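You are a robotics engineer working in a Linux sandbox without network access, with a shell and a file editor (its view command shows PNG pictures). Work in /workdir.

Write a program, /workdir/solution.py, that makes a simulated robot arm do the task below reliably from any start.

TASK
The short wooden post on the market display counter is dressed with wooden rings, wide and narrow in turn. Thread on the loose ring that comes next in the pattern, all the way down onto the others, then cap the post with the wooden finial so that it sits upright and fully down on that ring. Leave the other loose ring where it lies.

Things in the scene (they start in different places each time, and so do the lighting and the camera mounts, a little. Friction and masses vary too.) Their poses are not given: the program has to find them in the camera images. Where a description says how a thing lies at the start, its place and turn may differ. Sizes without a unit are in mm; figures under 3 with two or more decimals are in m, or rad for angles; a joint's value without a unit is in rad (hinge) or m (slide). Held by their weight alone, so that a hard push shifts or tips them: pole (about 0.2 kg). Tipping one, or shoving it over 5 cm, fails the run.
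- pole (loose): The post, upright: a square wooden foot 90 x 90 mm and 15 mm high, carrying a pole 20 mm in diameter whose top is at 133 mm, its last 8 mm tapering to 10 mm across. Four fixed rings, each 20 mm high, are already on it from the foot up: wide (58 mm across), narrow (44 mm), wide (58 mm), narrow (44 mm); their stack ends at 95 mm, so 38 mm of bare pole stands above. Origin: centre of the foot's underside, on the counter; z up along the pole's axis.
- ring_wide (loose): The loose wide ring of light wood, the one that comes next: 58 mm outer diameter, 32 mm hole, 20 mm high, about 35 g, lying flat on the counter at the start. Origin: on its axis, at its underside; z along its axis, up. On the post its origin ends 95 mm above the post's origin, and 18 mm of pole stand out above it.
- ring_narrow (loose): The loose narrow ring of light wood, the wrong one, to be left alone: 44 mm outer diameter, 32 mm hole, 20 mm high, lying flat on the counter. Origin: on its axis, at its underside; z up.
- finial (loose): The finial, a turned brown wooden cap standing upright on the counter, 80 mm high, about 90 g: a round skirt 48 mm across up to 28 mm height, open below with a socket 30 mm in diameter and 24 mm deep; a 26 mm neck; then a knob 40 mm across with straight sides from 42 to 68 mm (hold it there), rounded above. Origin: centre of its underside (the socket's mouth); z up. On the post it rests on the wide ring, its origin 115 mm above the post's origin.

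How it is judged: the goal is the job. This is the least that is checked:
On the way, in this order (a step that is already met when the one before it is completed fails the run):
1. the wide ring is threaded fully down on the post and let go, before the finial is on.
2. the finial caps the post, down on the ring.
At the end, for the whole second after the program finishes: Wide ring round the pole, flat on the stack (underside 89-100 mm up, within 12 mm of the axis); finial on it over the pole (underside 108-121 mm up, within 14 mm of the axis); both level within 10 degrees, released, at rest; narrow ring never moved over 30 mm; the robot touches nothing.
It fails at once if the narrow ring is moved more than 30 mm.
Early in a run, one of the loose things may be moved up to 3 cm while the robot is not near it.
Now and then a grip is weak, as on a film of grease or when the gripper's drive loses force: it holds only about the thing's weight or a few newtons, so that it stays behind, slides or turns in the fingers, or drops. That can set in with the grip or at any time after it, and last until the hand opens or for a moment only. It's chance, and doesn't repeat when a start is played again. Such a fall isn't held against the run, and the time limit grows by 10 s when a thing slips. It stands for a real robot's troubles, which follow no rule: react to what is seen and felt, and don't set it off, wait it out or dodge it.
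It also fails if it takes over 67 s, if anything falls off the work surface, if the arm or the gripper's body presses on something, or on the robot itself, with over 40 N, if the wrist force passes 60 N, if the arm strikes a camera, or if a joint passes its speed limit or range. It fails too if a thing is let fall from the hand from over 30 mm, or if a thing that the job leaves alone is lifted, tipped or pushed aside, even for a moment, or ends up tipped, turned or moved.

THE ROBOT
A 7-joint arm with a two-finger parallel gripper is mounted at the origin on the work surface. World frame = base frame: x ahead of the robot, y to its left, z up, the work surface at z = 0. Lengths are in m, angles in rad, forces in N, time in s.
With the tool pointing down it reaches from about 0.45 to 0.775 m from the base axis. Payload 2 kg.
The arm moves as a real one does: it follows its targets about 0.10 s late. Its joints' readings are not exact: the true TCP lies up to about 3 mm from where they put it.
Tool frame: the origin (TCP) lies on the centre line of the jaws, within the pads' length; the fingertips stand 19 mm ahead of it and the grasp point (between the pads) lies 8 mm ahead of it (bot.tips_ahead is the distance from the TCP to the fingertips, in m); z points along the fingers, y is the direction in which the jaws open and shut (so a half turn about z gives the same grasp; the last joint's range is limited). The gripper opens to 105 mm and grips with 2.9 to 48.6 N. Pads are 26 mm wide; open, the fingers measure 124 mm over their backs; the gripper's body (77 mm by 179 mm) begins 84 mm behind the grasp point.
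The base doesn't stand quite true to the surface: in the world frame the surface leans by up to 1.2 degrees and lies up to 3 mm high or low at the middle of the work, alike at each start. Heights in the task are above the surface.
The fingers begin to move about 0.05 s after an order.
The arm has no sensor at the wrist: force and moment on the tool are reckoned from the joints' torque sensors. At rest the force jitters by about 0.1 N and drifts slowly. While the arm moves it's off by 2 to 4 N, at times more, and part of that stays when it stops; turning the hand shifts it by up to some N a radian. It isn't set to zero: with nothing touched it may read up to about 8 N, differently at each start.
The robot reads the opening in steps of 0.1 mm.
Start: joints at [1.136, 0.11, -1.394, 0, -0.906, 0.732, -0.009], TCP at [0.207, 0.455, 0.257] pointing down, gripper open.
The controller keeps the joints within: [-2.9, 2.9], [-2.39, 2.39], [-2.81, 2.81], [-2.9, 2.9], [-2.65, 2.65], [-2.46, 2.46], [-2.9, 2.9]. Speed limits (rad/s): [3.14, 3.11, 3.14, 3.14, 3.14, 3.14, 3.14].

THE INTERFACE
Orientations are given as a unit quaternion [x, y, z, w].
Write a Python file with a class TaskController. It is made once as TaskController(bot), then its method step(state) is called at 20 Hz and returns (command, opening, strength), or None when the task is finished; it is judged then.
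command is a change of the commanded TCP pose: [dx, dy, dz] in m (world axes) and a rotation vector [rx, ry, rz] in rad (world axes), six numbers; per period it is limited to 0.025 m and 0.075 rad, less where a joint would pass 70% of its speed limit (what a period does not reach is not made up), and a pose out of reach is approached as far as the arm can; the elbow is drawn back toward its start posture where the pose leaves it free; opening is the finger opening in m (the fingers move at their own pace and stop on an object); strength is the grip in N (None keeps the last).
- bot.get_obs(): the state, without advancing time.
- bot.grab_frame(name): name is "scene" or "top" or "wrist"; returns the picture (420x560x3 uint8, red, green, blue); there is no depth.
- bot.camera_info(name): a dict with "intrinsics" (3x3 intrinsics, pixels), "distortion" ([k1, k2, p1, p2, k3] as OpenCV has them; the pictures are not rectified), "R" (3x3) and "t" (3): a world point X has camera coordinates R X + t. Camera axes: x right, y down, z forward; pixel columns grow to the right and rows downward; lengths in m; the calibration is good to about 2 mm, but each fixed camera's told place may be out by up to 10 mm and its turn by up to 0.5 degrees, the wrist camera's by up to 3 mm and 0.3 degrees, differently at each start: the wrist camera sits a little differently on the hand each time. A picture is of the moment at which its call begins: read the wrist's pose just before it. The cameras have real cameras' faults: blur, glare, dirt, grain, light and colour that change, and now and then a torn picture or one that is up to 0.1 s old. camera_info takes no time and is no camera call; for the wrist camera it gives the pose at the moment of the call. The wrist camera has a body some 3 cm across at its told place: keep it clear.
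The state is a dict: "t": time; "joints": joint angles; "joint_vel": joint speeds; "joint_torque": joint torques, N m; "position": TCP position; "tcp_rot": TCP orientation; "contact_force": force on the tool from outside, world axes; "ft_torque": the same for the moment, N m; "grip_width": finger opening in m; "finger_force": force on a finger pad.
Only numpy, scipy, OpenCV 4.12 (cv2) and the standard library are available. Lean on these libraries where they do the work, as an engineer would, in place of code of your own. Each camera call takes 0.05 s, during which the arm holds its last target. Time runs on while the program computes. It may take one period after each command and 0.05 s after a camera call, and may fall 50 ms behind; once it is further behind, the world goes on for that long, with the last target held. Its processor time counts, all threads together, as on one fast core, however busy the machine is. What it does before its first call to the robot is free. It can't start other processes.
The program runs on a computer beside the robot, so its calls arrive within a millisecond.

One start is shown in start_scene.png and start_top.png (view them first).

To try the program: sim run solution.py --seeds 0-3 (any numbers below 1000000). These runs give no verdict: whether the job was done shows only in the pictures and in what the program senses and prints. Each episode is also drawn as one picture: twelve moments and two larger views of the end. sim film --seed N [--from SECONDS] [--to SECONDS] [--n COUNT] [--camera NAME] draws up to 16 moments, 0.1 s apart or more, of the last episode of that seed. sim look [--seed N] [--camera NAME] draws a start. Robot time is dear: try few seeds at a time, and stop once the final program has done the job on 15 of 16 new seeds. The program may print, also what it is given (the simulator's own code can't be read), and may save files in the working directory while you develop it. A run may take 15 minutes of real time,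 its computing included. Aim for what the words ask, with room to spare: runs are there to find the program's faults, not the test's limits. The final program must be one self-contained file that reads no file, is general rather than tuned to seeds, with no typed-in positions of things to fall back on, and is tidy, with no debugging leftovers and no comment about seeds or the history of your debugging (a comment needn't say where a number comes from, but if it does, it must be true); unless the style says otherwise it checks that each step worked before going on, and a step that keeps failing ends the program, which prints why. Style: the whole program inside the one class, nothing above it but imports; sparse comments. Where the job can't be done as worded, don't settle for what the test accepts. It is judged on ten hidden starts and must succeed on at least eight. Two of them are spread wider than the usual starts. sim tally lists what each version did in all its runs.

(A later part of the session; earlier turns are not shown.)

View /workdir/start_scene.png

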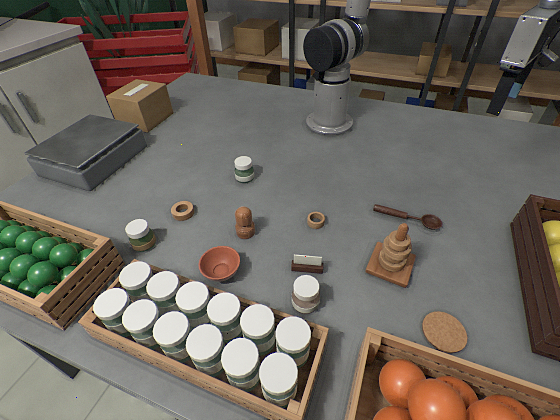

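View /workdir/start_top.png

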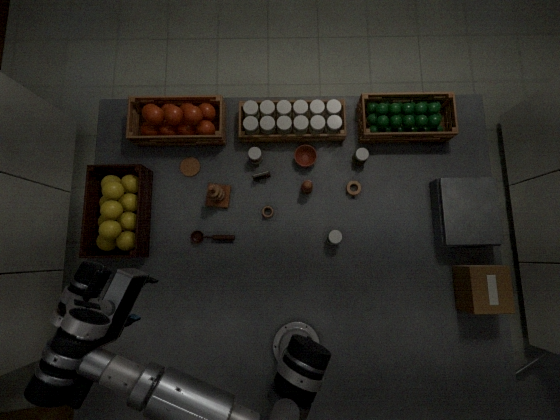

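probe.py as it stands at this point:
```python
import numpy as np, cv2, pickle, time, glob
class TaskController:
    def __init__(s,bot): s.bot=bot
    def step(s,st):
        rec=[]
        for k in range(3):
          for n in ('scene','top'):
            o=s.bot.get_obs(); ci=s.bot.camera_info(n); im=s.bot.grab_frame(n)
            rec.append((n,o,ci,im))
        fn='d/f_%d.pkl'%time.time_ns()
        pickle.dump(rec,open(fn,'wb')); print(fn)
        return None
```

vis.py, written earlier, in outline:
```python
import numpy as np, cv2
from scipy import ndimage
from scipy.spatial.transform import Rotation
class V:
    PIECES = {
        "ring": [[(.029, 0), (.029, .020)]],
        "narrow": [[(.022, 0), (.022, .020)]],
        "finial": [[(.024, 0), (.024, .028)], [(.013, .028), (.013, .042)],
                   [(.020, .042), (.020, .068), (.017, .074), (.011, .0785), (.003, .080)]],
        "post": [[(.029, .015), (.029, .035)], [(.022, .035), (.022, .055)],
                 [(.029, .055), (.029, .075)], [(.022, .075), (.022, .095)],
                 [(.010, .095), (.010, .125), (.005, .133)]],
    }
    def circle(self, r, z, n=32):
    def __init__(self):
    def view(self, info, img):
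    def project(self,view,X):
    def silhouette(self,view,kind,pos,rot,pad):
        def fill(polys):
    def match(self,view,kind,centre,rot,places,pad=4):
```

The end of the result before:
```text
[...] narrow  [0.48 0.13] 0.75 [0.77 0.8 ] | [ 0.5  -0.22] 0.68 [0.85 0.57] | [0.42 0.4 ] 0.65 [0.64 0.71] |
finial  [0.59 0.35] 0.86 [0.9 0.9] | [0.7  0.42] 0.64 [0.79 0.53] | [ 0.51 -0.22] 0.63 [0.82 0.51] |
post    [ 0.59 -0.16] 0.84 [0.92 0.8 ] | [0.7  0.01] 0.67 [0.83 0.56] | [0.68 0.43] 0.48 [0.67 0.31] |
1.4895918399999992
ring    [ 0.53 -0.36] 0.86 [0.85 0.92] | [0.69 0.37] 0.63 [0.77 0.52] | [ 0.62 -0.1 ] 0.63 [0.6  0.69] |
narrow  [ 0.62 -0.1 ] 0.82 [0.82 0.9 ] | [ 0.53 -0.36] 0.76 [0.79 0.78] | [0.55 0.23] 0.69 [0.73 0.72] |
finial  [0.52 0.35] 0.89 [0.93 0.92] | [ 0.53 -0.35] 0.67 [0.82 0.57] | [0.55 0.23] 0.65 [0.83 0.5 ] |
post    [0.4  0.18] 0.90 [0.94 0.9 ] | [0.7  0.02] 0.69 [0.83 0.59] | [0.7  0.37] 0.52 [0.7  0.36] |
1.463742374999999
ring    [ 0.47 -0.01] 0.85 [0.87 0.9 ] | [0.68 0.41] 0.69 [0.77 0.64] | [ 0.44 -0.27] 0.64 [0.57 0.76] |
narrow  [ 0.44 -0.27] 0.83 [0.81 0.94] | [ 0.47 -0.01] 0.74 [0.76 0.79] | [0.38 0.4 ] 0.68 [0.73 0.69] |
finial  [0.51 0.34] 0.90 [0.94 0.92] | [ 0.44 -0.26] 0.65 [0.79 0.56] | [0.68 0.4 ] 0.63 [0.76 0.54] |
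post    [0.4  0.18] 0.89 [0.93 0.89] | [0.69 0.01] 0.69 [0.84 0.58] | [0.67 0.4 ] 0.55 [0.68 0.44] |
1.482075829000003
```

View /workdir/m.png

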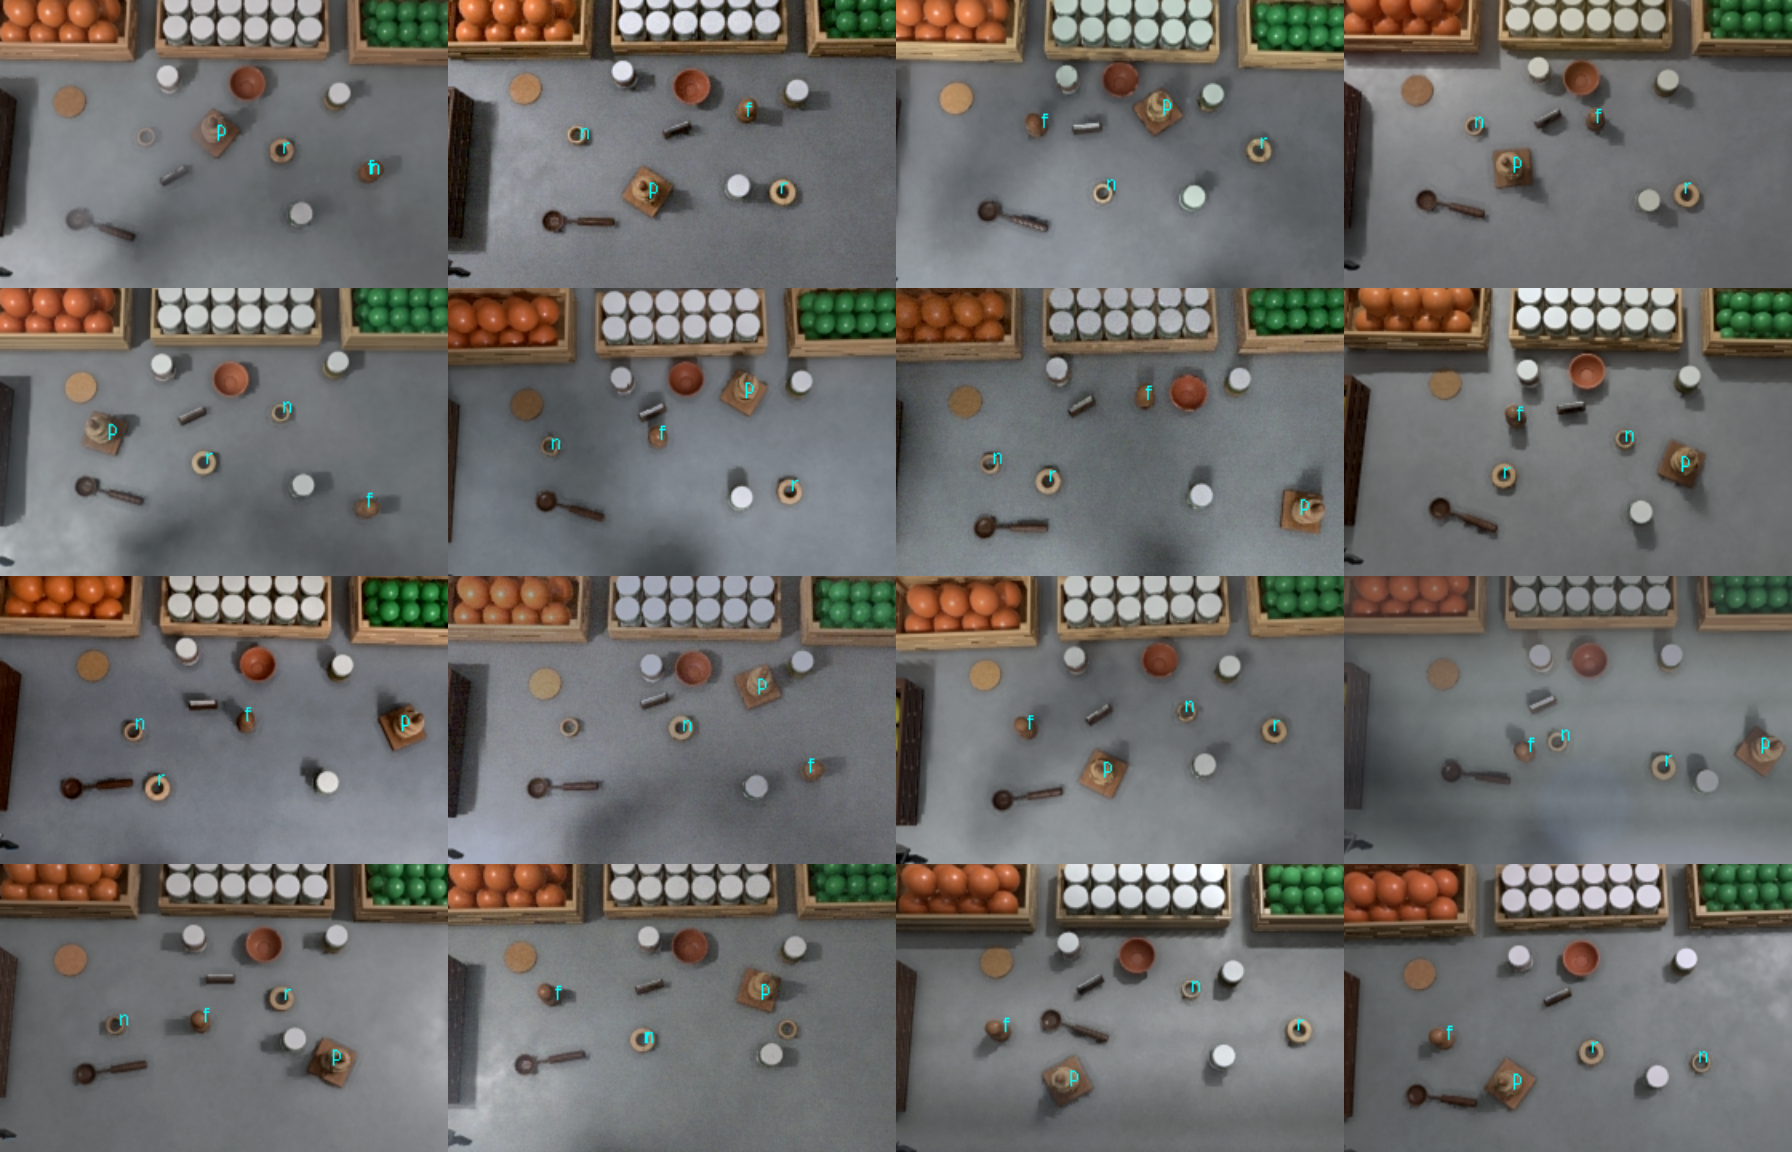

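```bash
cd /workdir; cat > body.py <<'E'
class TaskController(V):
    def __init__(s,bot):
        V.__init__(s); s.bot=bot; s.g=s.run(); s.rec=[]; s.opening=.105; s.strength=None; s.log=[]
    def step(s,st):
        s.st=st; s.log.append(st)
        c=next(s.g,None)
        return None if c is None else (c,s.opening,s.strength)
    def snap(s,n,tag):
        o=s.bot.get_obs(); ci=s.bot.camera_info(n); im=s.bot.grab_frame(n)
        s.rec.append((n,o,ci,im,tag)); return ci,im
    def move(s,p,R,v=.35):
        for k in range(3):
            st=s.bot.get_obs()
            d=np.r_[p-st['position'],(R*Rotation.from_quat(st['tcp_rot']).inv()).as_rotvec()]
            if k: print('   err',d*1000)
            if k and np.linalg.norm(d[:3])<.0007: break
            n=int(max(np.linalg.norm(d[:3])/v*1.57,np.linalg.norm(d[3:])/1.2*1.57,np.sqrt(np.linalg.norm(d[:3]))*2)/.05)+1
            for f in np.diff(.5-.5*np.cos(np.linspace(0,np.pi,n+1))): yield d*f
            for i in range(6): yield np.zeros(6)
    def run(s):
        import pickle,time
        np.set_printoptions(precision=3,suppress=True,linewidth=150)
        views=[]
        for n in ('top','scene'):
            fr=[s.snap(n,'') for _ in range(3)]
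            views.append(s.view(fr[0][0],np.median([f[1] for f in fr],0)))
        at={}
        for k in ('ring','finial','post'):
            rots=[Rotation.from_euler('z',a,degrees=True).as_matrix() for a in ((0,30,60) if k=='post' else (0,))]
            at[k]=s.search(views,k,rots)[0][0]
        print(at)
        for k in sorted(at,key=lambda k:-at[k][1]):
            p=at[k]; a=np.arctan2(p[1],p[0])
            R=Rotation.from_euler('z',a+np.pi)*Rotation.from_euler('x',np.pi)
            for dy in (.05,-.08):
                yield from s.move(p+R.apply([.03,dy,0])+[0,0,.18],R)
                print(k,s.st['t'],s.st['joints'],s.st['contact_force'])
                for i in range(2): s.snap('wrist',(k,p))
        fn='d/w_%d.pkl'%time.time_ns()
        pickle.dump((s.rec,s.log),open(fn,'wb')); print(fn)
E
(sed '/^if __name__/,$d' vis.py; cat body.py) > probe.py; sim run probe.py --seeds 0-3
python3 -c "
import cv2,numpy as np,pickle,glob
ims=[]
for f in sorted(glob.glob('d/w_*.pkl')):
    r=pickle.load(open(f,'rb'))[0]
    ims.append(np.vstack([x[3][:300,:,::-1] for x in r if x[0]=='wrist'][::2]))
cv2.imwrite('m.png',np.hstack(ims))"
```

View /workdir/m.png

```text
seed 0: ran (13.82 s, 0.62 s of it while the program computed)
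  peaks (forces smoothed over 0.04 s; joint_speed as a share of its limit): {'wrist_N': 1.23, 'joint_speed': 0.24}
  printed:
    {'ring': array([ 0.546, -0.1  ,  0.   ]), 'finial': array([ 0.494, -0.308,  0.   ]), 'post': array([0.586, 0.06 , 0.   ])}
       err [ 0.174 -0.178 -0.639 -0.291  1.193  0.186]
    post 3.475 [ 0.184  0.3   -1.357  0.    -0.808  0.675  0.082] [ 6.872 -2.074 -3.506]
       err [-0.016  0.91   0.215 -0.081 -0.184  1.899]
       err [-0.049 -0.067  0.219 -0.09  -0.199 -0.157]
    post 5.025 [-0.048  0.312 -1.345  0.    -0.805  0.68  -0.15 ] [ 5.604 -2.062 -5.236]
       err [-1.731 -2.222 -0.147 -0.029  0.46  -4.943]
       err [ 1.463  1.71  -0.251 -0.071  0.052  4.058]
    ring 6.725 [-0.098  0.211 -1.46  -0.001 -0.834  0.636  0.087] [ 7.482 -3.182 -4.312]
       err [-1.065 -2.143  0.564  0.739 -1.185 -5.288]
       err [-0.098  0.923  0.506  0.776 -1.04   0.613]
    ring 8.675 [-0.342  0.224 -1.445  0.002 -0.83   0.641 -0.16 ] [ 8.201 -2.745 -3.887]
       err [ 0.987 -0.923 -0.354 -2.538  1.067  0.818]
       err [ 0.077  1.15   0.782  0.336 -1.323  1.489]
    finial 10.475 [-0.473  0.287 -1.376 -0.001 -0.812  0.668  0.083] [ 6.349 -7.671 -2.741]
       err [ 0.642 -0.47  -1.146  1.932  0.238 -1.448]
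       err [ 0.264  0.639  0.506  0.433 -1.52  -0.416]
    finial 12.425 [-0.71   0.295 -1.365  0.003 -0.811  0.671 -0.152] [ 5.493 -6.191 -4.526]
    d/w_1799213072506716738.pkl
seed 1: ran (12.75 s, 0.75 s of it while the program computed)
  peaks (forces smoothed over 0.04 s; joint_speed as a share of its limit): {'wrist_N': 1.33, 'joint_speed': 0.2}
  printed:
    {'ring': array([ 0.558, -0.3  ,  0.   ]), 'finial': array([0.602, 0.228, 0.   ]), 'post': array([ 0.65 , -0.064,  0.   ])}
       err [ 0.193 -0.039 -0.462 -0.466  0.824  0.113]
    finial 3.2 [ 0.436  0.444 -1.18   0.    -0.768  0.749  0.074] [-5.029 -1.867 -1.106]
       err [-0.515  0.928 -0.294 -0.218  0.634  1.92 ]
       err [-0.24  -0.227 -0.294 -0.215  0.628 -0.292]
    finial 4.75 [ 0.225  0.454 -1.168  0.    -0.766  0.754 -0.137] [-3.854 -1.421 -1.722]
       err [ 0.652 -0.836  0.948 -0.129 -1.894 -1.713]
       err [-0.42  -0.38  -0.103 -0.054  0.698 -0.445]
    post 6.35 [-0.025  0.471 -1.146  0.    -0.761  0.764  0.073] [-7.191 -1.901 -0.631]
       err [ 0.535  1.721 -0.593  0.06   0.592  3.006]
       err [-0.573 -0.639  0.064  0.027  0.433 -1.226]
    post 8.3 [-0.231  0.479 -1.135 -0.001 -0.758  0.769 -0.135] [-5.418 -3.439  0.327]
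       err [ 0.45   0.154  0.245  0.539 -1.377 -0.692]
    ring 9.4 [-0.418  0.418 -1.214 -0.001 -0.775  0.735  0.075] [-5.357 -1.205 -0.133]
       err [ 1.513  0.195 -0.055 -2.021  0.068  3.057]
       err [-1.118 -0.28   0.1   -1.062  1.44  -0.378]
    ring 11.35 [-0.631  0.428 -1.201  0.002 -0.773  0.739 -0.139] [-4.797 -1.363 -0.879]
    d/w_1799213072638674678.pkl
seed 2: ran (14.97 s, 0.72 s of it while the program computed)
  peaks (forces smoothed over 0.04 s; joint_speed as a share of its limit): {'wrist_N': 1.25, 'joint_speed': 0.29}
  printed:
    {'ring': array([ 0.442, -0.188,  0.   ]), 'finial': array([ 0.63 , -0.112,  0.   ]), 'post': array([0.442, 0.124, 0.   ])}
       err [ 0.618  0.299 -0.533 -0.192  0.301  0.747]
       err [ 0.123  0.099  1.004  0.429 -1.264  0.742]
    post 3.7667 [ 0.379 -0.032 -1.712  0.    -0.903  0.558  0.106] [-0.321 -2.147 -1.754]
       err [ 0.012 -0.819 -1.416 -0.304  2.731 -2.585]
       err [ 0.037  0.083  0.627  0.031 -1.399 -0.545]
    post 5.3167 [ 0.079 -0.02  -1.702  0.    -0.898  0.563 -0.195] [ 0.426 -0.86  -1.13 ]
       err [-0.403  1.056  1.502 -0.242 -1.625  2.68 ]
       err [-1.021  1.122 -2.678  0.442  5.184  2.706]
    finial 7.4667 [-0.098  0.431 -1.195 -0.001 -0.77   0.746  0.074] [-1.514 -2.054 -2.833]
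       err [ 1.088 -0.384  2.552 -0.324 -4.469 -0.778]
       err [-0.643  0.177  0.559  0.957 -0.523 -0.772]
    finial 9.4667 [-0.315  0.443 -1.18   0.002 -0.767  0.749 -0.138] [-1.456 -2.295 -3.51 ]
       err [-0.62   0.55  -2.149 -0.448  5.13   2.143]
       err [ 0.726 -2.074  2.295 -3.18  -4.409 -1.856]
    ring 11.5667 [-0.299  0.025 -1.662 -0.003 -0.888  0.572  0.101] [-1.855 -3.059 -3.088]
       err [ 0.879  2.766 -2.365  4.871  2.298  2.888]
       err [-1.386 -0.37  -0.022 -2.727  2.273  0.55 ]
    ring 13.5667 [-0.586  0.035 -1.647  0.004 -0.882  0.577 -0.186] [-2.77  -3.059 -2.468]
    d/w_1799213073460165450.pkl
seed 3: ran (13.72 s, 0.72 s of it while the program computed)
  peaks (forces smoothed over 0.04 s; joint_speed as a share of its limit): {'wrist_N': 1.26, 'joint_speed': 0.23}
  printed:
    {'ring': array([ 0.426, -0.248,  0.   ]), 'finial': array([ 0.598, -0.032,  0.   ]), 'post': array([0.482, 0.168, 0.   ])}
       err [ 0.4    0.183 -0.784 -0.44   0.786  0.511]
       err [-0.49  -0.214  0.273 -0.132  0.12   0.525]
    post 3.3167 [ 0.43   0.102 -1.58   0.    -0.863  0.596  0.095] [ 0.34  -1.592 -0.097]
       err [-0.307  0.01  -0.029 -0.305  1.446 -0.151]
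    post 4.4667 [ 0.161  0.11  -1.571  0.    -0.86   0.599 -0.174] [ 0.428 -0.043  1.002]
       err [-0.15  -0.43   0.966 -0.031 -2.003 -1.3  ]
       err [-0.545 -0.441 -1.528 -0.143  2.364 -0.454]
    finial 6.3667 [ 0.025  0.325 -1.327  0.    -0.8    0.689  0.08 ] [ 2.531 -0.161 -0.081]
       err [ 1.512  1.593  1.023  1.125 -2.077  2.063]
       err [-0.793  0.176 -0.178  1.642  0.493 -1.203]
    finial 8.3167 [-0.199  0.338 -1.313  0.001 -0.798  0.692 -0.148] [ 1.327 -2.691 -0.585]
       err [-0.54  -1.555 -0.1   -2.195  1.461 -1.751]
       err [ 0.605  0.83  -0.112  0.492  0.058  1.934]
    ring 10.3667 [-0.431  0.054 -1.627 -0.001 -0.879  0.581  0.098] [ 0.071 -0.866  0.15 ]
       err [ 1.224 -0.753  0.986 -0.18  -3.491 -1.318]
       err [-0.597  0.799 -0.486  2.512 -0.36  -1.753]
    ring 12.3167 [-0.708  0.067 -1.614  0.003 -0.873  0.586 -0.181] [-0.245 -1.895 -1.659]
    d/w_1799213071945728960.pkl
seed 0 drawn, picture: /workdir/pics/film_21_0.png
seed 1 drawn, picture: /workdir/pics/film_21_1.png
seed 2 drawn, picture: /workdir/pics/film_21_2.png
seed 3 drawn, picture: /workdir/pics/film_21_3.png
4 run
```

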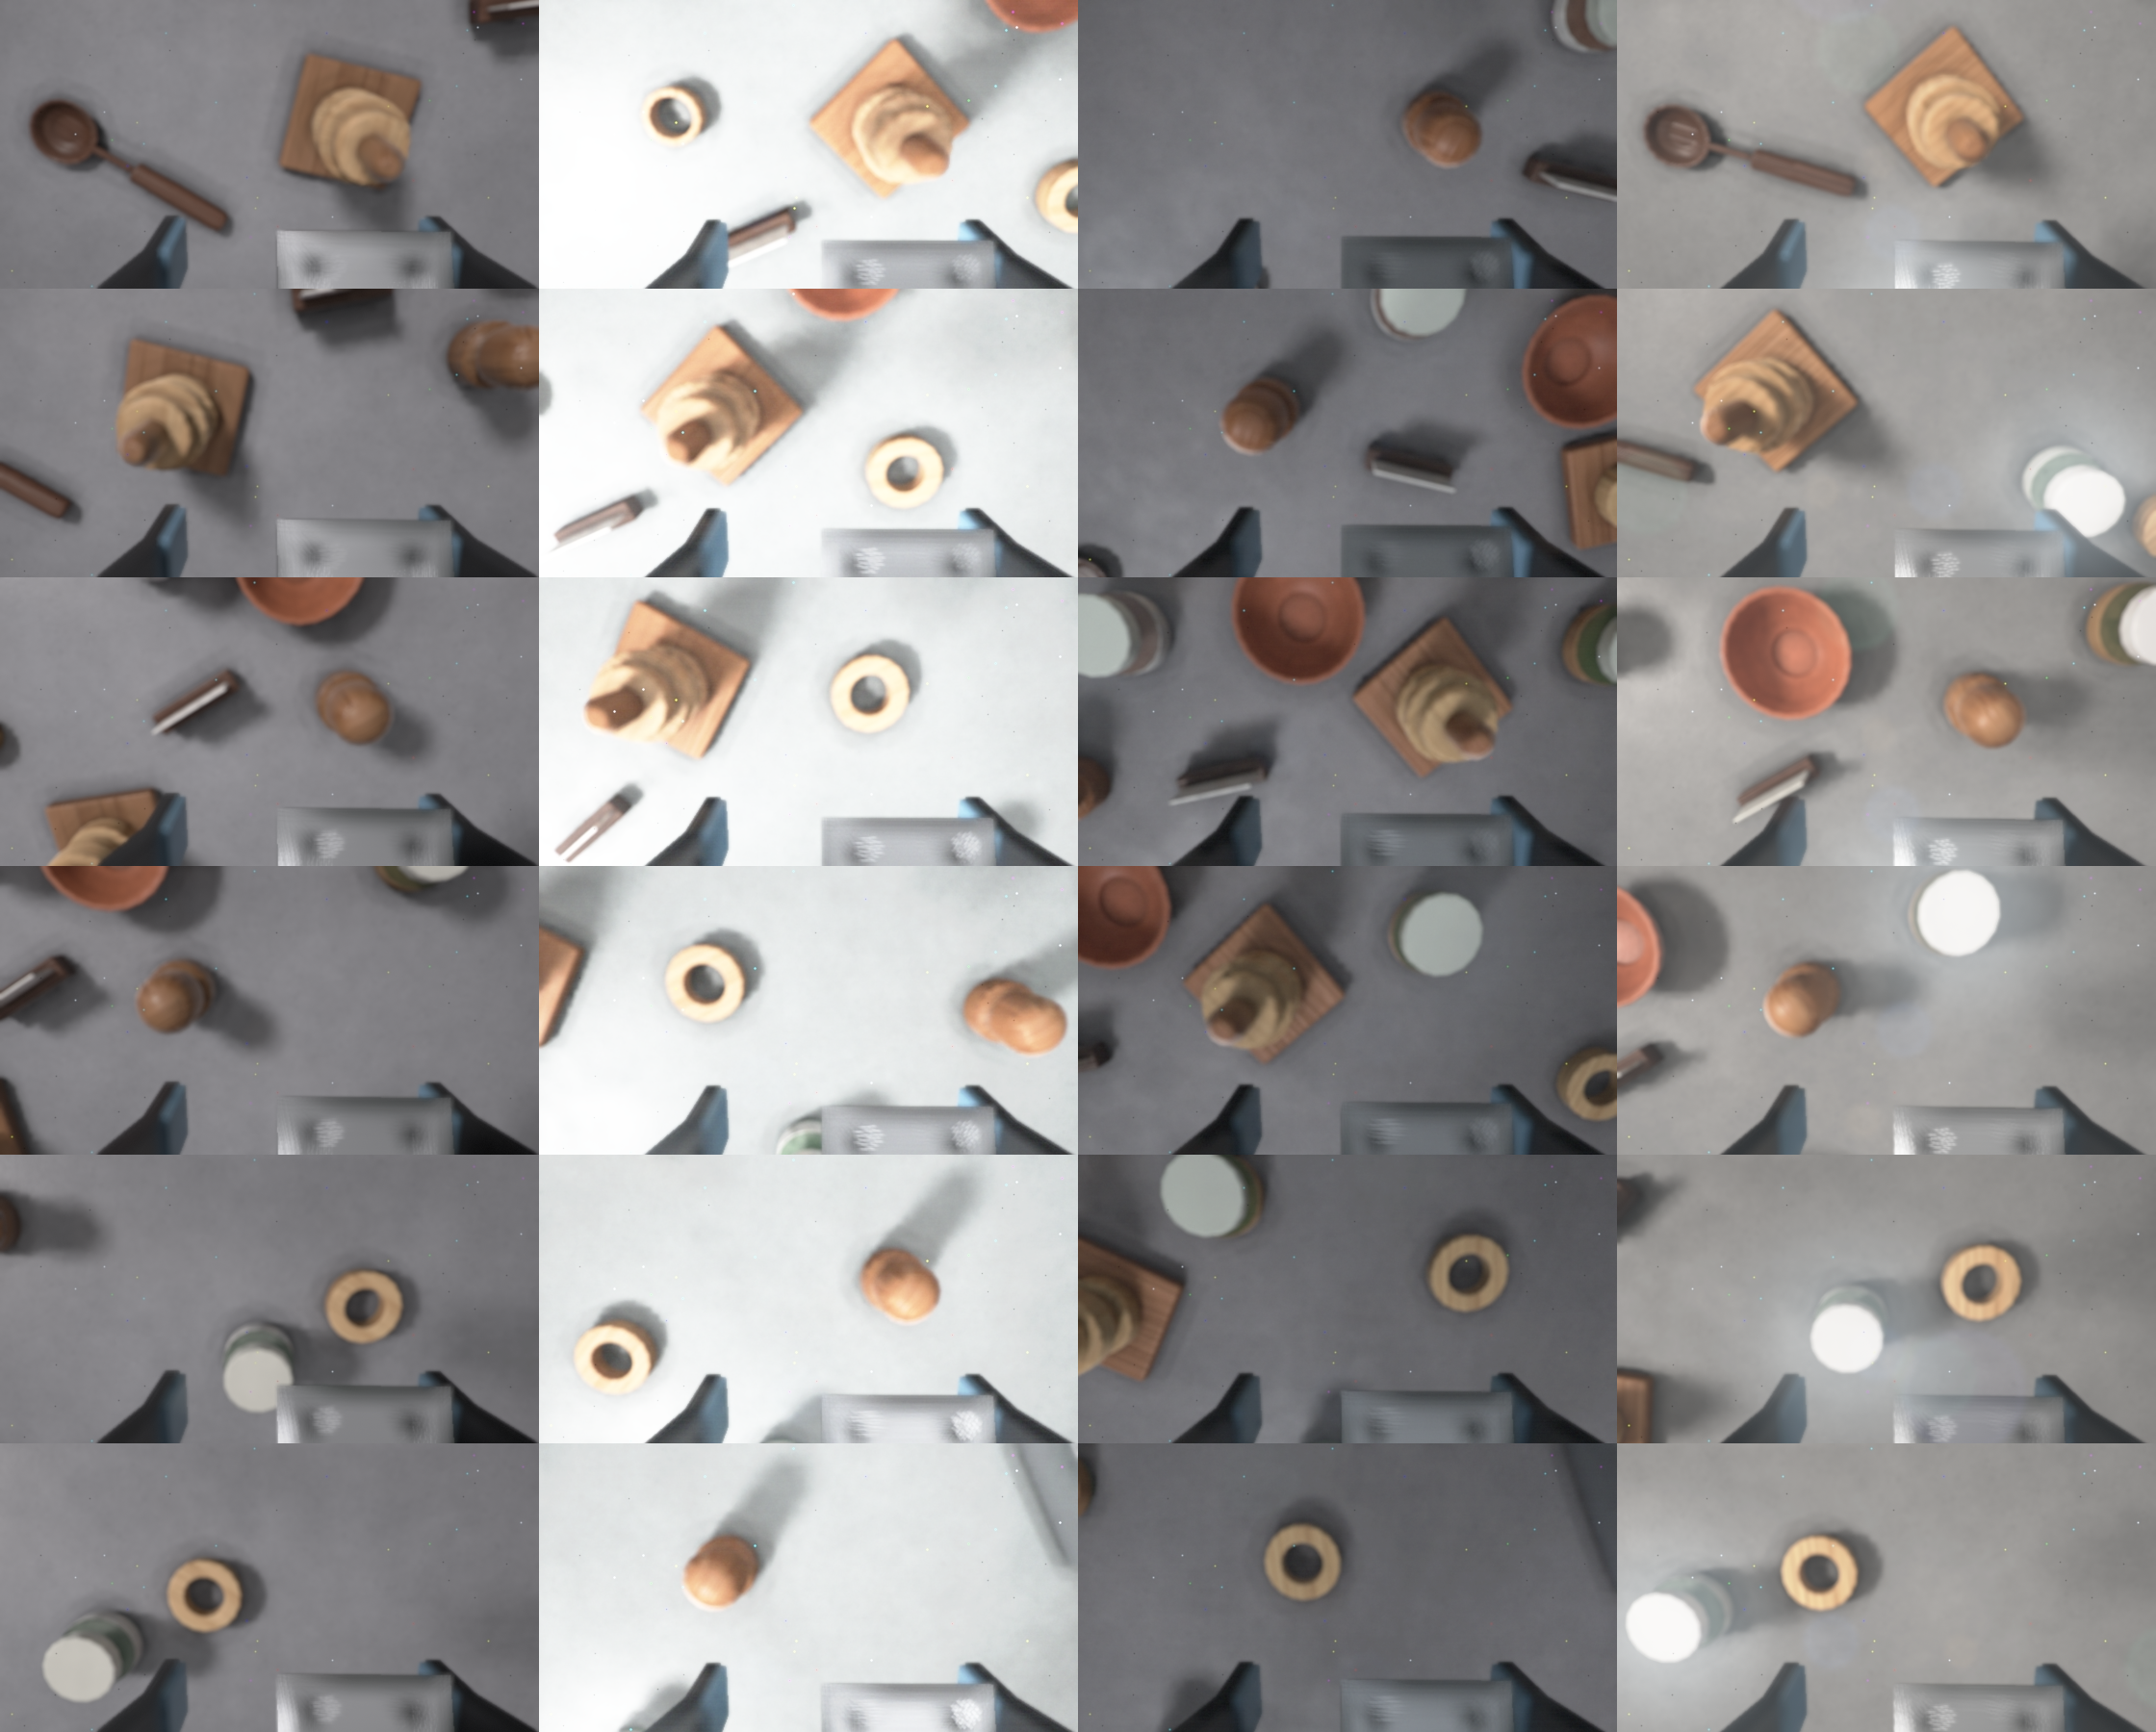

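```bash
cd /workdir; cat > fit.py <<'E'
from vis import *
from scipy.optimize import least_squares
from scipy.spatial import cKDTree
class F(V):
    def __init__(s):
        V.__init__(s)
        s.skin={}
        for k,pieces in s.PIECES.items():
            pts=[]
            for piece in pieces:
                for a,b in zip(piece,piece[1:]):
                    n=int(np.hypot(*np.subtract(a,b))/.002)+2
                    pts+=[s.circle(r,z,90) for r,z in np.linspace(a,b,n)]
            if k=='ring': pts+=[s.circle(.016,z,60) for z in (0,.02)]
            if k=='post':
                u=np.linspace(-.045,.045,60); e=np.full(60,.045)
                pts+=[np.c_[x,y,np.full(60,z)] for x,y in ((u,e),(u,-e),(e,u),(-e,u)) for z in (0,.015)]
            s.skin[k]=np.vstack(pts)
    def wview(s,info,img):
        K=np.array(info["intrinsics"])
        img=cv2.undistort(cv2.medianBlur(img,3),K,np.array(info["distortion"])).astype('f4')
        img=img/np.median(img[:220:4,::4].reshape(-1,3),0)
        g=cv2.GaussianBlur(img,(0,0),1.)
        wood=np.log((g[...,0]+.15)/(g[...,2]+.15))
        return dict(P=K@np.c_[info["R"],info["t"]],img=img,wood=np.clip(wood,0,.5).astype('f4'),warm=g[...,0]-g[...,2])
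    def outline(s,view,kind,pos,rot):
        t,lo=s.silhouette(view,kind,pos,rot,5)
        X=s.skin[kind]; px=s.project(view,X@rot.T+pos)-lo
        t=cv2.GaussianBlur(t,(0,0),1.2)
        lvl=ndimage.map_coordinates(t,px.T[::-1],order=1)
        k=np.flatnonzero(lvl<.66); k=k[np.argsort(lvl[k])]
        k=k[np.unique((px[k]//4)@[1,1000],return_index=True)[1]]
        g=np.stack([ndimage.map_coordinates(d,px[k].T[::-1],order=1) for d in np.gradient(t)[::-1]],1)
        n=-g/(np.linalg.norm(g,axis=1,keepdims=True)+1e-9)
        return X[k],px[k]+lo,n
    def edges(s,view,px,n,reach):
        d=np.arange(-reach-2,reach+2.1,.5)
        at=px[:,None]+d[:,None]*n[:,None]
        prof=ndimage.map_coordinates(view[s.feat],[at[...,1],at[...,0]],order=1)
        g=-ndimage.gaussian_filter1d(prof,2,axis=1,order=1,mode='nearest')
        k=g[:,3:-3].argmax(1)+3; i=np.arange(len(k))
        a,b,c=g[i,k-1],g[i,k],g[i,k+1]
        ok=(b>a)&(b>c)&(b>.003)&(px[:,1]<222)&(px[:,1]>6)&(px[:,0]>8)&(px[:,0]<552)
        off=d[k]+.25*(a-c)/np.minimum(a-2*b+c,-1e-9)
        return px+off[:,None]*n,ok
    def fit(s,views,kind,pos,rot,free):
        bias=0
        for reach in (8,5,4,4):
            data=[]
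            for v in views:
                X,px,n=s.outline(v,kind,pos,rot)
                e,ok=s.edges(v,px,n,reach)
                data.append((v,X[ok]@rot.T,e[ok],n[ok]))
            def res(q):
                R=Rotation.from_rotvec(q[3:6]).as_matrix()
                r=[((s.project(v,X@R.T+pos+q[:3])-e)*n).sum(1)+q[6] for v,X,e,n in data]
                return np.concatenate(r+[q/free])
            o=least_squares(res,np.zeros(7),loss='cauchy',f_scale=reach/5,x_scale=[1e-3]*3+[.02]*3+[1],max_nfev=12)
            pos=pos+o.x[:3]; rot=Rotation.from_rotvec(o.x[3:6]).as_matrix()@rot
        return pos,rot,o.x[6],np.mean(abs(o.fun)<1.2),data
    def lock(s,v,kind,p):
        g=np.mgrid[-.05:.0501:.002,-.05:.0501:.002].reshape(2,-1).T; G=p+np.c_[g,np.zeros(len(g))]
        rots=[Rotation.from_euler('z',a,degrees=True).as_matrix() for a in (range(0,90,10) if kind=='post' else (0,))]
        sc=np.array([s.match(v,kind,p,r,G,8) for r in rots])
        i,j=np.unravel_index(sc.argmax(),sc.shape)
        return G[j],rots[i],sc.max()
if __name__=="__main__":
    import pickle,glob,time
    cv2.setNumThreads(1)
    s=F(); np.set_printoptions(precision=1,suppress=True); rows=[]
    for f in sorted(glob.glob('d/w_*.pkl')):
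        r=[x for x in pickle.load(open(f,'rb'))[0] if x[0]=='wrist']; row=[]
        for i in range(0,12,4):
            k,p=r[i][4]; vs=[s.wview(x[2],x[3]) for x in r[i:i+4]]
            p,R,sc=s.lock(vs[0],k,p); print(k,p*1000,round(sc,2))
            for s.feat in ('wood','warm'):
              for sel in ([0],[2],[0,2],[1,3]):
                t0=time.process_time()
                q,Q,b,inl,data=s.fit([vs[j] for j in sel],k,p,R,np.array([1,1,.02,1e-4,1e-4,1,1]))
                print('   ',s.feat,sel,q*1000,'bias %.2f inl %.2f t %.2f'%(b,inl,time.process_time()-t0))
            for v,X,e,n in data:
                im=cv2.resize(np.clip(v['img'][...,::-1]*110,0,255).astype('u1'),None,fx=2,fy=2)
                for a in s.project(v,X+q): cv2.circle(im,tuple(np.round(a*2+.5).astype(int)),1,(0,255,0),-1)
                for a in e: cv2.circle(im,tuple(np.round(a*2+.5).astype(int)),1,(255,0,0),-1)
                row.append(cv2.getRectSubPix(im,(340,340),tuple(e.mean(0)*2)))
        rows.append(np.hstack(row))
    cv2.imwrite('m.png',np.vstack(rows))
E
OMP_NUM_THREADS=1 python3 fit.py; python3 -c "
import pickle,glob,numpy as np
np.set_printoptions(precision=2,suppress=True,linewidth=150)
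l=pickle.load(open('d/w_1799213073460165450.pkl','rb'))[1]
for s in l[95:150]: print(round(s['t'],2),s['position']*1000,s['contact_force'])"
```

View /workdir/m.png

```text
post [482. 172.   0.] 0.89
    wood [0] [481.  171.   -6.4] bias 0.14 inl 0.90 t 0.04
    wood [2] [487.5 169.   20.8] bias -4.41 inl 0.99 t 0.05
    wood [0, 2] [481.6 172.3  -1. ] bias -0.81 inl 0.73 t 0.07
    wood [1, 3] [481.6 172.3  -1. ] bias -0.79 inl 0.73 t 0.06
    warm [0] [481.5 172.   -2.6] bias -0.84 inl 0.91 t 0.05
    warm [2] [487.8 168.9  22.4] bias -4.61 inl 0.99 t 0.05
    warm [0, 2] [481.9 172.5  -0.7] bias -1.13 inl 0.74 t 0.07
    warm [1, 3] [481.8 172.5  -0.7] bias -1.12 inl 0.74 t 0.07
finial [598. -28.   0.] 0.9
    wood [0] [596.5 -29.7 -12.2] bias -0.30 inl 0.83 t 0.05
    wood [2] [589.2 -11.  -61.6] bias 3.03 inl 0.86 t 0.05
    wood [0, 2] [599.1 -26.6  -0.6] bias -2.70 inl 0.68 t 0.06
    wood [1, 3] [599.  -26.6  -0.7] bias -2.62 inl 0.62 t 0.08
    warm [0] [596.2 -29.9 -12.7] bias -0.07 inl 0.83 t 0.04
    warm [2] [585.3  -5.1 -85.2] bias 4.05 inl 0.93 t 0.05
    warm [0, 2] [598.9 -26.9   0.4] bias -2.28 inl 0.68 t 0.07
    warm [1, 3] [598.9 -27.1   0.4] bias -2.00 inl 0.69 t 0.07
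ring [ 402. -246.    0.] 0.89
    wood [0] [ 398.5 -247.5  -11.1] bias 1.14 inl 0.92 t 0.06
    wood [2] [ 401.6 -245.6  -10.6] bias 1.07 inl 0.99 t 0.04
    wood [0, 2] [ 401.7 -247.3   -3.1] bias 0.84 inl 0.80 t 0.05
    wood [1, 3] [ 401.7 -247.3   -3. ] bias 0.85 inl 0.81 t 0.06
    warm [0] [ 398.8 -247.3  -11. ] bias 0.12 inl 0.92 t 0.03
    warm [2] [ 402.  -246.    -8.1] bias -0.04 inl 0.88 t 0.04
    warm [0, 2] [ 401.8 -246.9   -2.8] bias -0.16 inl 0.79 t 0.06
    warm [1, 3] [ 401.9 -247.    -2.7] bias -0.12 inl 0.82 t 0.05
post [588.  62.   0.] 0.85
    wood [0] [589.4  66.9  19.8] bias -4.53 inl 0.96 t 0.05
    wood [2] [583.2  69.2 -30.5] bias 3.81 inl 0.88 t 0.05
    wood [0, 2] [587.7  63.2  -0.7] bias -0.53 inl 0.67 t 0.07
    wood [1, 3] [587.7  63.2  -0.8] bias -0.45 inl 0.68 t 0.07
    warm [0] [589.7  67.8  22.8] bias -4.32 inl 0.99 t 0.05
    warm [2] [582.1  70.2 -33.7] bias 5.05 inl 0.87 t 0.06
    warm [0, 2] [587.6  63.5   0.5] bias -0.63 inl 0.69 t 0.07
    warm [1, 3] [587.6  63.5  -0.3] bias -0.52 inl 0.69 t 0.06
ring [556. -86.   0.] 0.71
    wood [0] [553.2 -86.9  -7.6] bias 1.82 inl 0.93 t 0.04
    wood [2] [555.3 -84.1  -5.9] bias 1.06 inl 0.92 t 0.05
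    wood [0, 2] [555.4 -85.7   1.4] bias 1.21 inl 0.74 t 0.06
    wood [1, 3] [555.4 -85.9   1.5] bias 1.17 inl 0.73 t 0.06
    warm [0] [553.6 -86.4  -3.6] bias 1.34 inl 0.94 t 0.05
    warm [2] [555.3 -83.7  -6. ] bias 0.48 inl 0.89 t 0.04
    warm [0, 2] [555.4 -85.7   2.4] bias 0.79 inl 0.73 t 0.06
    warm [1, 3] [555.3 -85.8   1.9] bias 0.77 inl 0.69 t 0.06
finial [ 494. -308.    0.] 0.91
    wood [0] [ 491.2 -309.1  -14.6] bias -0.09 inl 0.92 t 0.04
    wood [2] [ 494.8 -303.2  -26.4] bias 0.29 inl 0.89 t 0.03
    wood [0, 2] [ 494.5 -308.3   -4.8] bias -1.71 inl 0.68 t 0.06
    wood [1, 3] [ 494.4 -308.4   -4.4] bias -1.64 inl 0.65 t 0.06
    warm [0] [ 492.  -308.8  -10.9] bias -0.24 inl 0.95 t 0.03
    warm [2] [ 494.  -296.3  -50.8] bias 3.31 inl 0.90 t 0.04
    warm [0, 2] [ 494.3 -308.3   -4.6] bias -1.35 inl 0.68 t 0.06
    warm [1, 3] [ 494.3 -308.3   -4.4] bias -1.38 inl 0.67 t 0.06
finial [604. 226.   0.] 0.92
    wood [0] [600.3 210.  -58.5] bias 4.08 inl 0.81 t 0.04
    wood [2] [605.2 228.   -6.1] bias -0.44 inl 0.87 t 0.05
    wood [0, 2] [605.9 227.    1.7] bias -2.57 inl 0.59 t 0.06
    wood [1, 3] [605.1 226.9  -1.2] bias -1.20 inl 0.51 t 0.06
    warm [0] [597.3 203.7 -77.3] bias 4.36 inl 0.90 t 0.04
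    warm [2] [605.8 227.7   0.5] bias -0.95 inl 0.85 t 0.05
    warm [0, 2] [605.2 227.2   2.1] bias -1.62 inl 0.56 t 0.06
    warm [1, 3] [605.1 227.3   1.5] bias -1.20 inl 0.56 t 0.05
post [650. -64.   0.] 0.85
    wood [0] [654.4 -60.4  20.8] bias -4.18 inl 0.99 t 0.05
    wood [2] [649.2 -58.  -26.2] bias 4.31 inl 0.85 t 0.05
    wood [0, 2] [652.1 -64.3   0.7] bias -0.98 inl 0.65 t 0.07
    wood [1, 3] [652.1 -64.4   0.9] bias -1.04 inl 0.67 t 0.07
    warm [0] [654.  -60.5  20.1] bias -4.19 inl 0.99 t 0.05
    warm [2] [653.2 -65.2   7.1] bias -1.96 inl 0.82 t 0.06
    warm [0, 2] [652.  -63.7   1.4] bias -0.67 inl 0.67 t 0.07
    warm [1, 3] [652.  -63.7   1.6] bias -0.71 inl 0.68 t 0.08
ring [ 550. -328.    0.] 0.91
    wood [0] [ 546.3 -328.9  -10.7] bias 0.94 inl 0.95 t 0.05
    wood [2] [ 549.7 -326.4   -7.6] bias 1.03 inl 0.97 t 0.05
    wood [0, 2] [ 549.4 -327.3   -1.2] bias 0.98 inl 0.80 t 0.06
    wood [1, 3] [ 549.6 -327.3   -1.1] bias 0.94 inl 0.78 t 0.07
    warm [0] [ 546.7 -328.5   -8.9] bias -0.09 inl 0.85 t 0.04
    warm [2] [ 549.6 -326.3   -6.6] bias -0.09 inl 0.86 t 0.04
    warm [0, 2] [ 549.3 -327.    -0.9] bias -0.24 inl 0.75 t 0.07
    warm [1, 3] [ 549.5 -327.    -1. ] bias -0.18 inl 0.76 t 0.06
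post [448. 144.   0.] 0.84
    wood [0] [447.7 147.8   0.1] bias -1.10 inl 0.91 t 0.05
    wood [2] [452.4 143.1  16. ] bias -4.33 inl 0.98 t 0.06
    wood [0, 2] [447.8 147.6  -1.5] bias -0.79 inl 0.78 t 0.07
    wood [1, 3] [447.8 147.6  -1.5] bias -0.80 inl 0.76 t 0.08
    warm [0] [448.2 149.2   7.6] bias -2.88 inl 0.92 t 0.06
    warm [2] [451.4 144.2  12.5] bias -3.99 inl 0.96 t 0.06
    warm [0, 2] [447.8 147.8  -1.5] bias -1.11 inl 0.82 t 0.07
    warm [1, 3] [447.8 147.8  -1.5] bias -1.09 inl 0.82 t 0.07
finial [ 626. -116.    0.] 0.91
    wood [0] [ 627.8 -114.3    4. ] bias -0.82 inl 0.96 t 0.05
    wood [2] [ 624.9 -108.8  -31.1] bias 1.87 inl 0.85 t 0.04
    wood [0, 2] [ 627.5 -115.     0.4] bias -1.24 inl 0.66 t 0.06
    wood [1, 3] [ 627.6 -115.1    0.3] bias -0.72 inl 0.64 t 0.06
    warm [0] [ 629.3 -112.8   11.7] bias -2.30 inl 0.95 t 0.05
    warm [2] [ 627.9 -114.2   -5.1] bias -0.07 inl 0.86 t 0.03
    warm [0, 2] [ 627.5 -115.1    1.2] bias -1.14 inl 0.69 t 0.06
    warm [1, 3] [ 627.6 -115.1    1.6] bias -1.15 inl 0.68 t 0.06
ring [ 436. -194.    0.] 0.92
    wood [0] [ 432.5 -195.8  -10.8] bias 0.96 inl 0.94 t 0.05
    wood [2] [ 435.6 -193.9   -9.1] bias 0.85 inl 0.94 t 0.04
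    wood [0, 2] [ 435.3 -194.9   -3.4] bias 0.82 inl 0.72 t 0.07
    wood [1, 3] [ 435.1 -194.9   -3.8] bias 0.77 inl 0.73 t 0.06
    warm [0] [ 432.6 -195.7  -10.2] bias 0.07 inl 0.89 t 0.03
    warm [2] [ 435.9 -194.4   -5.5] bias -0.41 inl 0.82 t 0.05
    warm [0, 2] [ 435.1 -194.8   -2.7] bias -0.09 inl 0.70 t 0.06
    warm [1, 3] [ 435.2 -194.8   -2.8] bias -0.22 inl 0.70 t 0.05
5.97 [525.41 -11.44 179.93] [-2.51 -0.15 -2.2 ]
6.02 [540.52 -19.88 179.74] [-2.18 -0.56 -3.28]
6.07 [555.09 -28.01 179.53] [-2.36 -1.04 -2.83]
6.12 [568.69 -35.59 179.3 ] [-1.87 -0.84 -2.5 ]
6.17 [580.87 -42.4  179.05] [-1.3  -1.58 -2.53]
6.22 [591.29 -48.21 178.82] [-0.55 -1.95 -2.31]
6.27 [599.64 -52.85 178.6 ] [-0.29 -3.1  -3.42]
6.32 [605.64 -56.2  178.41] [ 0.65 -3.64 -3.29]
6.37 [609.06 -58.12 178.28] [-0.12 -3.32 -3.77]
6.42 [609.95 -58.63 178.41] [-0.72 -2.76 -3.72]
6.47 [609.68 -58.59 178.51] [-1.53 -2.7  -3.65]
6.52 [609.64 -58.59 178.55] [-1.57 -2.87 -3.33]
6.57 [609.64 -58.58 178.53] [-1.5  -2.75 -3.57]
6.62 [609.62 -58.58 178.5 ] [-1.59 -2.73 -3.76]
6.67 [609.63 -58.58 178.51] [-1.52 -2.73 -3.75]
6.72 [609.69 -58.58 178.96] [-1.21 -2.66 -4.26]
6.77 [609.86 -58.6  180.11] [-0.57 -2.66 -4.17]
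6.82 [610.05 -58.62 181.39] [-0.57 -2.69 -3.71]
6.87 [610.17 -58.63 182.22] [-0.7  -2.59 -3.63]
6.92 [610.22 -58.64 182.58] [-0.67 -2.51 -3.83]
6.97 [610.23 -58.64 182.67] [-0.75 -2.49 -3.89]
7.02 [610.24 -58.64 182.68] [-0.75 -2.52 -3.82]
7.07 [610.23 -58.67 182.67] [-0.82 -2.7  -3.97]
7.12 [610.25 -58.54 182.7 ] [-0.88 -2.7  -3.85]
7.17 [610.18 -57.9  182.55] [-0.8  -2.59 -3.26]
7.22 [609.82 -57.11 182.07] [-1.39 -2.29 -3.03]
7.27 [609.21 -56.49 181.57] [-1.74 -2.33 -2.82]
7.32 [608.74 -56.14 181.25] [-1.79 -2.55 -2.82]
7.37 [608.52 -55.97 181.1 ] [-1.57 -2.08 -2.82]
7.42 [608.4  -55.92 181.03] [-1.38 -2.11 -2.8 ]
7.47 [608.29 -55.89 180.98] [-1.51 -2.05 -2.83]
7.62 [608.05 -55.85 180.85] [-1.56 -2.21 -2.7 ]
7.67 [607.94 -55.84 180.77] [-1.47 -2.11 -2.9 ]
7.72 [607.62 -56.09 180.51] [-1.11 -0.94 -3.16]
7.77 [606.83 -59.01 179.98] [-2.14  0.28 -2.84]
7.82 [605.81 -65.63 179.22] [-2.18  0.75 -3.44]
7.87 [604.19 -75.48 178.47] [-1.65 -0.4  -3.17]
7.92 [602.15 -87.31 177.88] [-0.99 -1.01 -3.57]
7.97 [ 599.96 -100.31  177.63] [-1.34 -1.59 -2.59]
8.02 [ 597.53 -113.95  177.64] [-0.42 -1.92 -2.17]
8.07 [ 594.76 -127.62  177.58] [-1.29  0.36 -1.  ]
8.12 [ 591.68 -140.73  176.84] [-1.53 -0.6  -1.28]
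8.17 [ 588.65 -152.8   175.64] [-2.05 -1.9  -2.78]
8.22 [ 586.44 -163.49  174.86] [-2.28 -1.21 -3.07]
8.27 [ 585.03 -172.33  174.61] [-3.31 -1.92 -3.39]
8.32 [ 583.96 -178.91  174.87] [-2.18 -1.85 -3.7 ]
8.37 [ 583.55 -182.92  175.42] [-2.42 -1.69 -3.19]
8.42 [ 583.72 -184.52  176.  ] [-1.74 -1.49 -3.37]
8.47 [ 584.39 -184.8   176.56] [-1.15 -0.92 -3.35]
8.52 [ 584.86 -184.96  176.97] [-1.42 -1.26 -3.41]
8.57 [ 585.15 -185.06  177.25] [-1.75 -1.47 -3.62]
8.62 [ 585.37 -185.13  177.45] [-1.85 -1.72 -3.62]
8.67 [ 585.56 -185.2   177.62] [-1.74 -1.71 -3.51]
8.72 [ 585.77 -185.27  177.86] [-1.94 -1.81 -3.86]
8.77 [ 586.12 -185.38  178.31] [-1.98 -2.01 -4.04]
```

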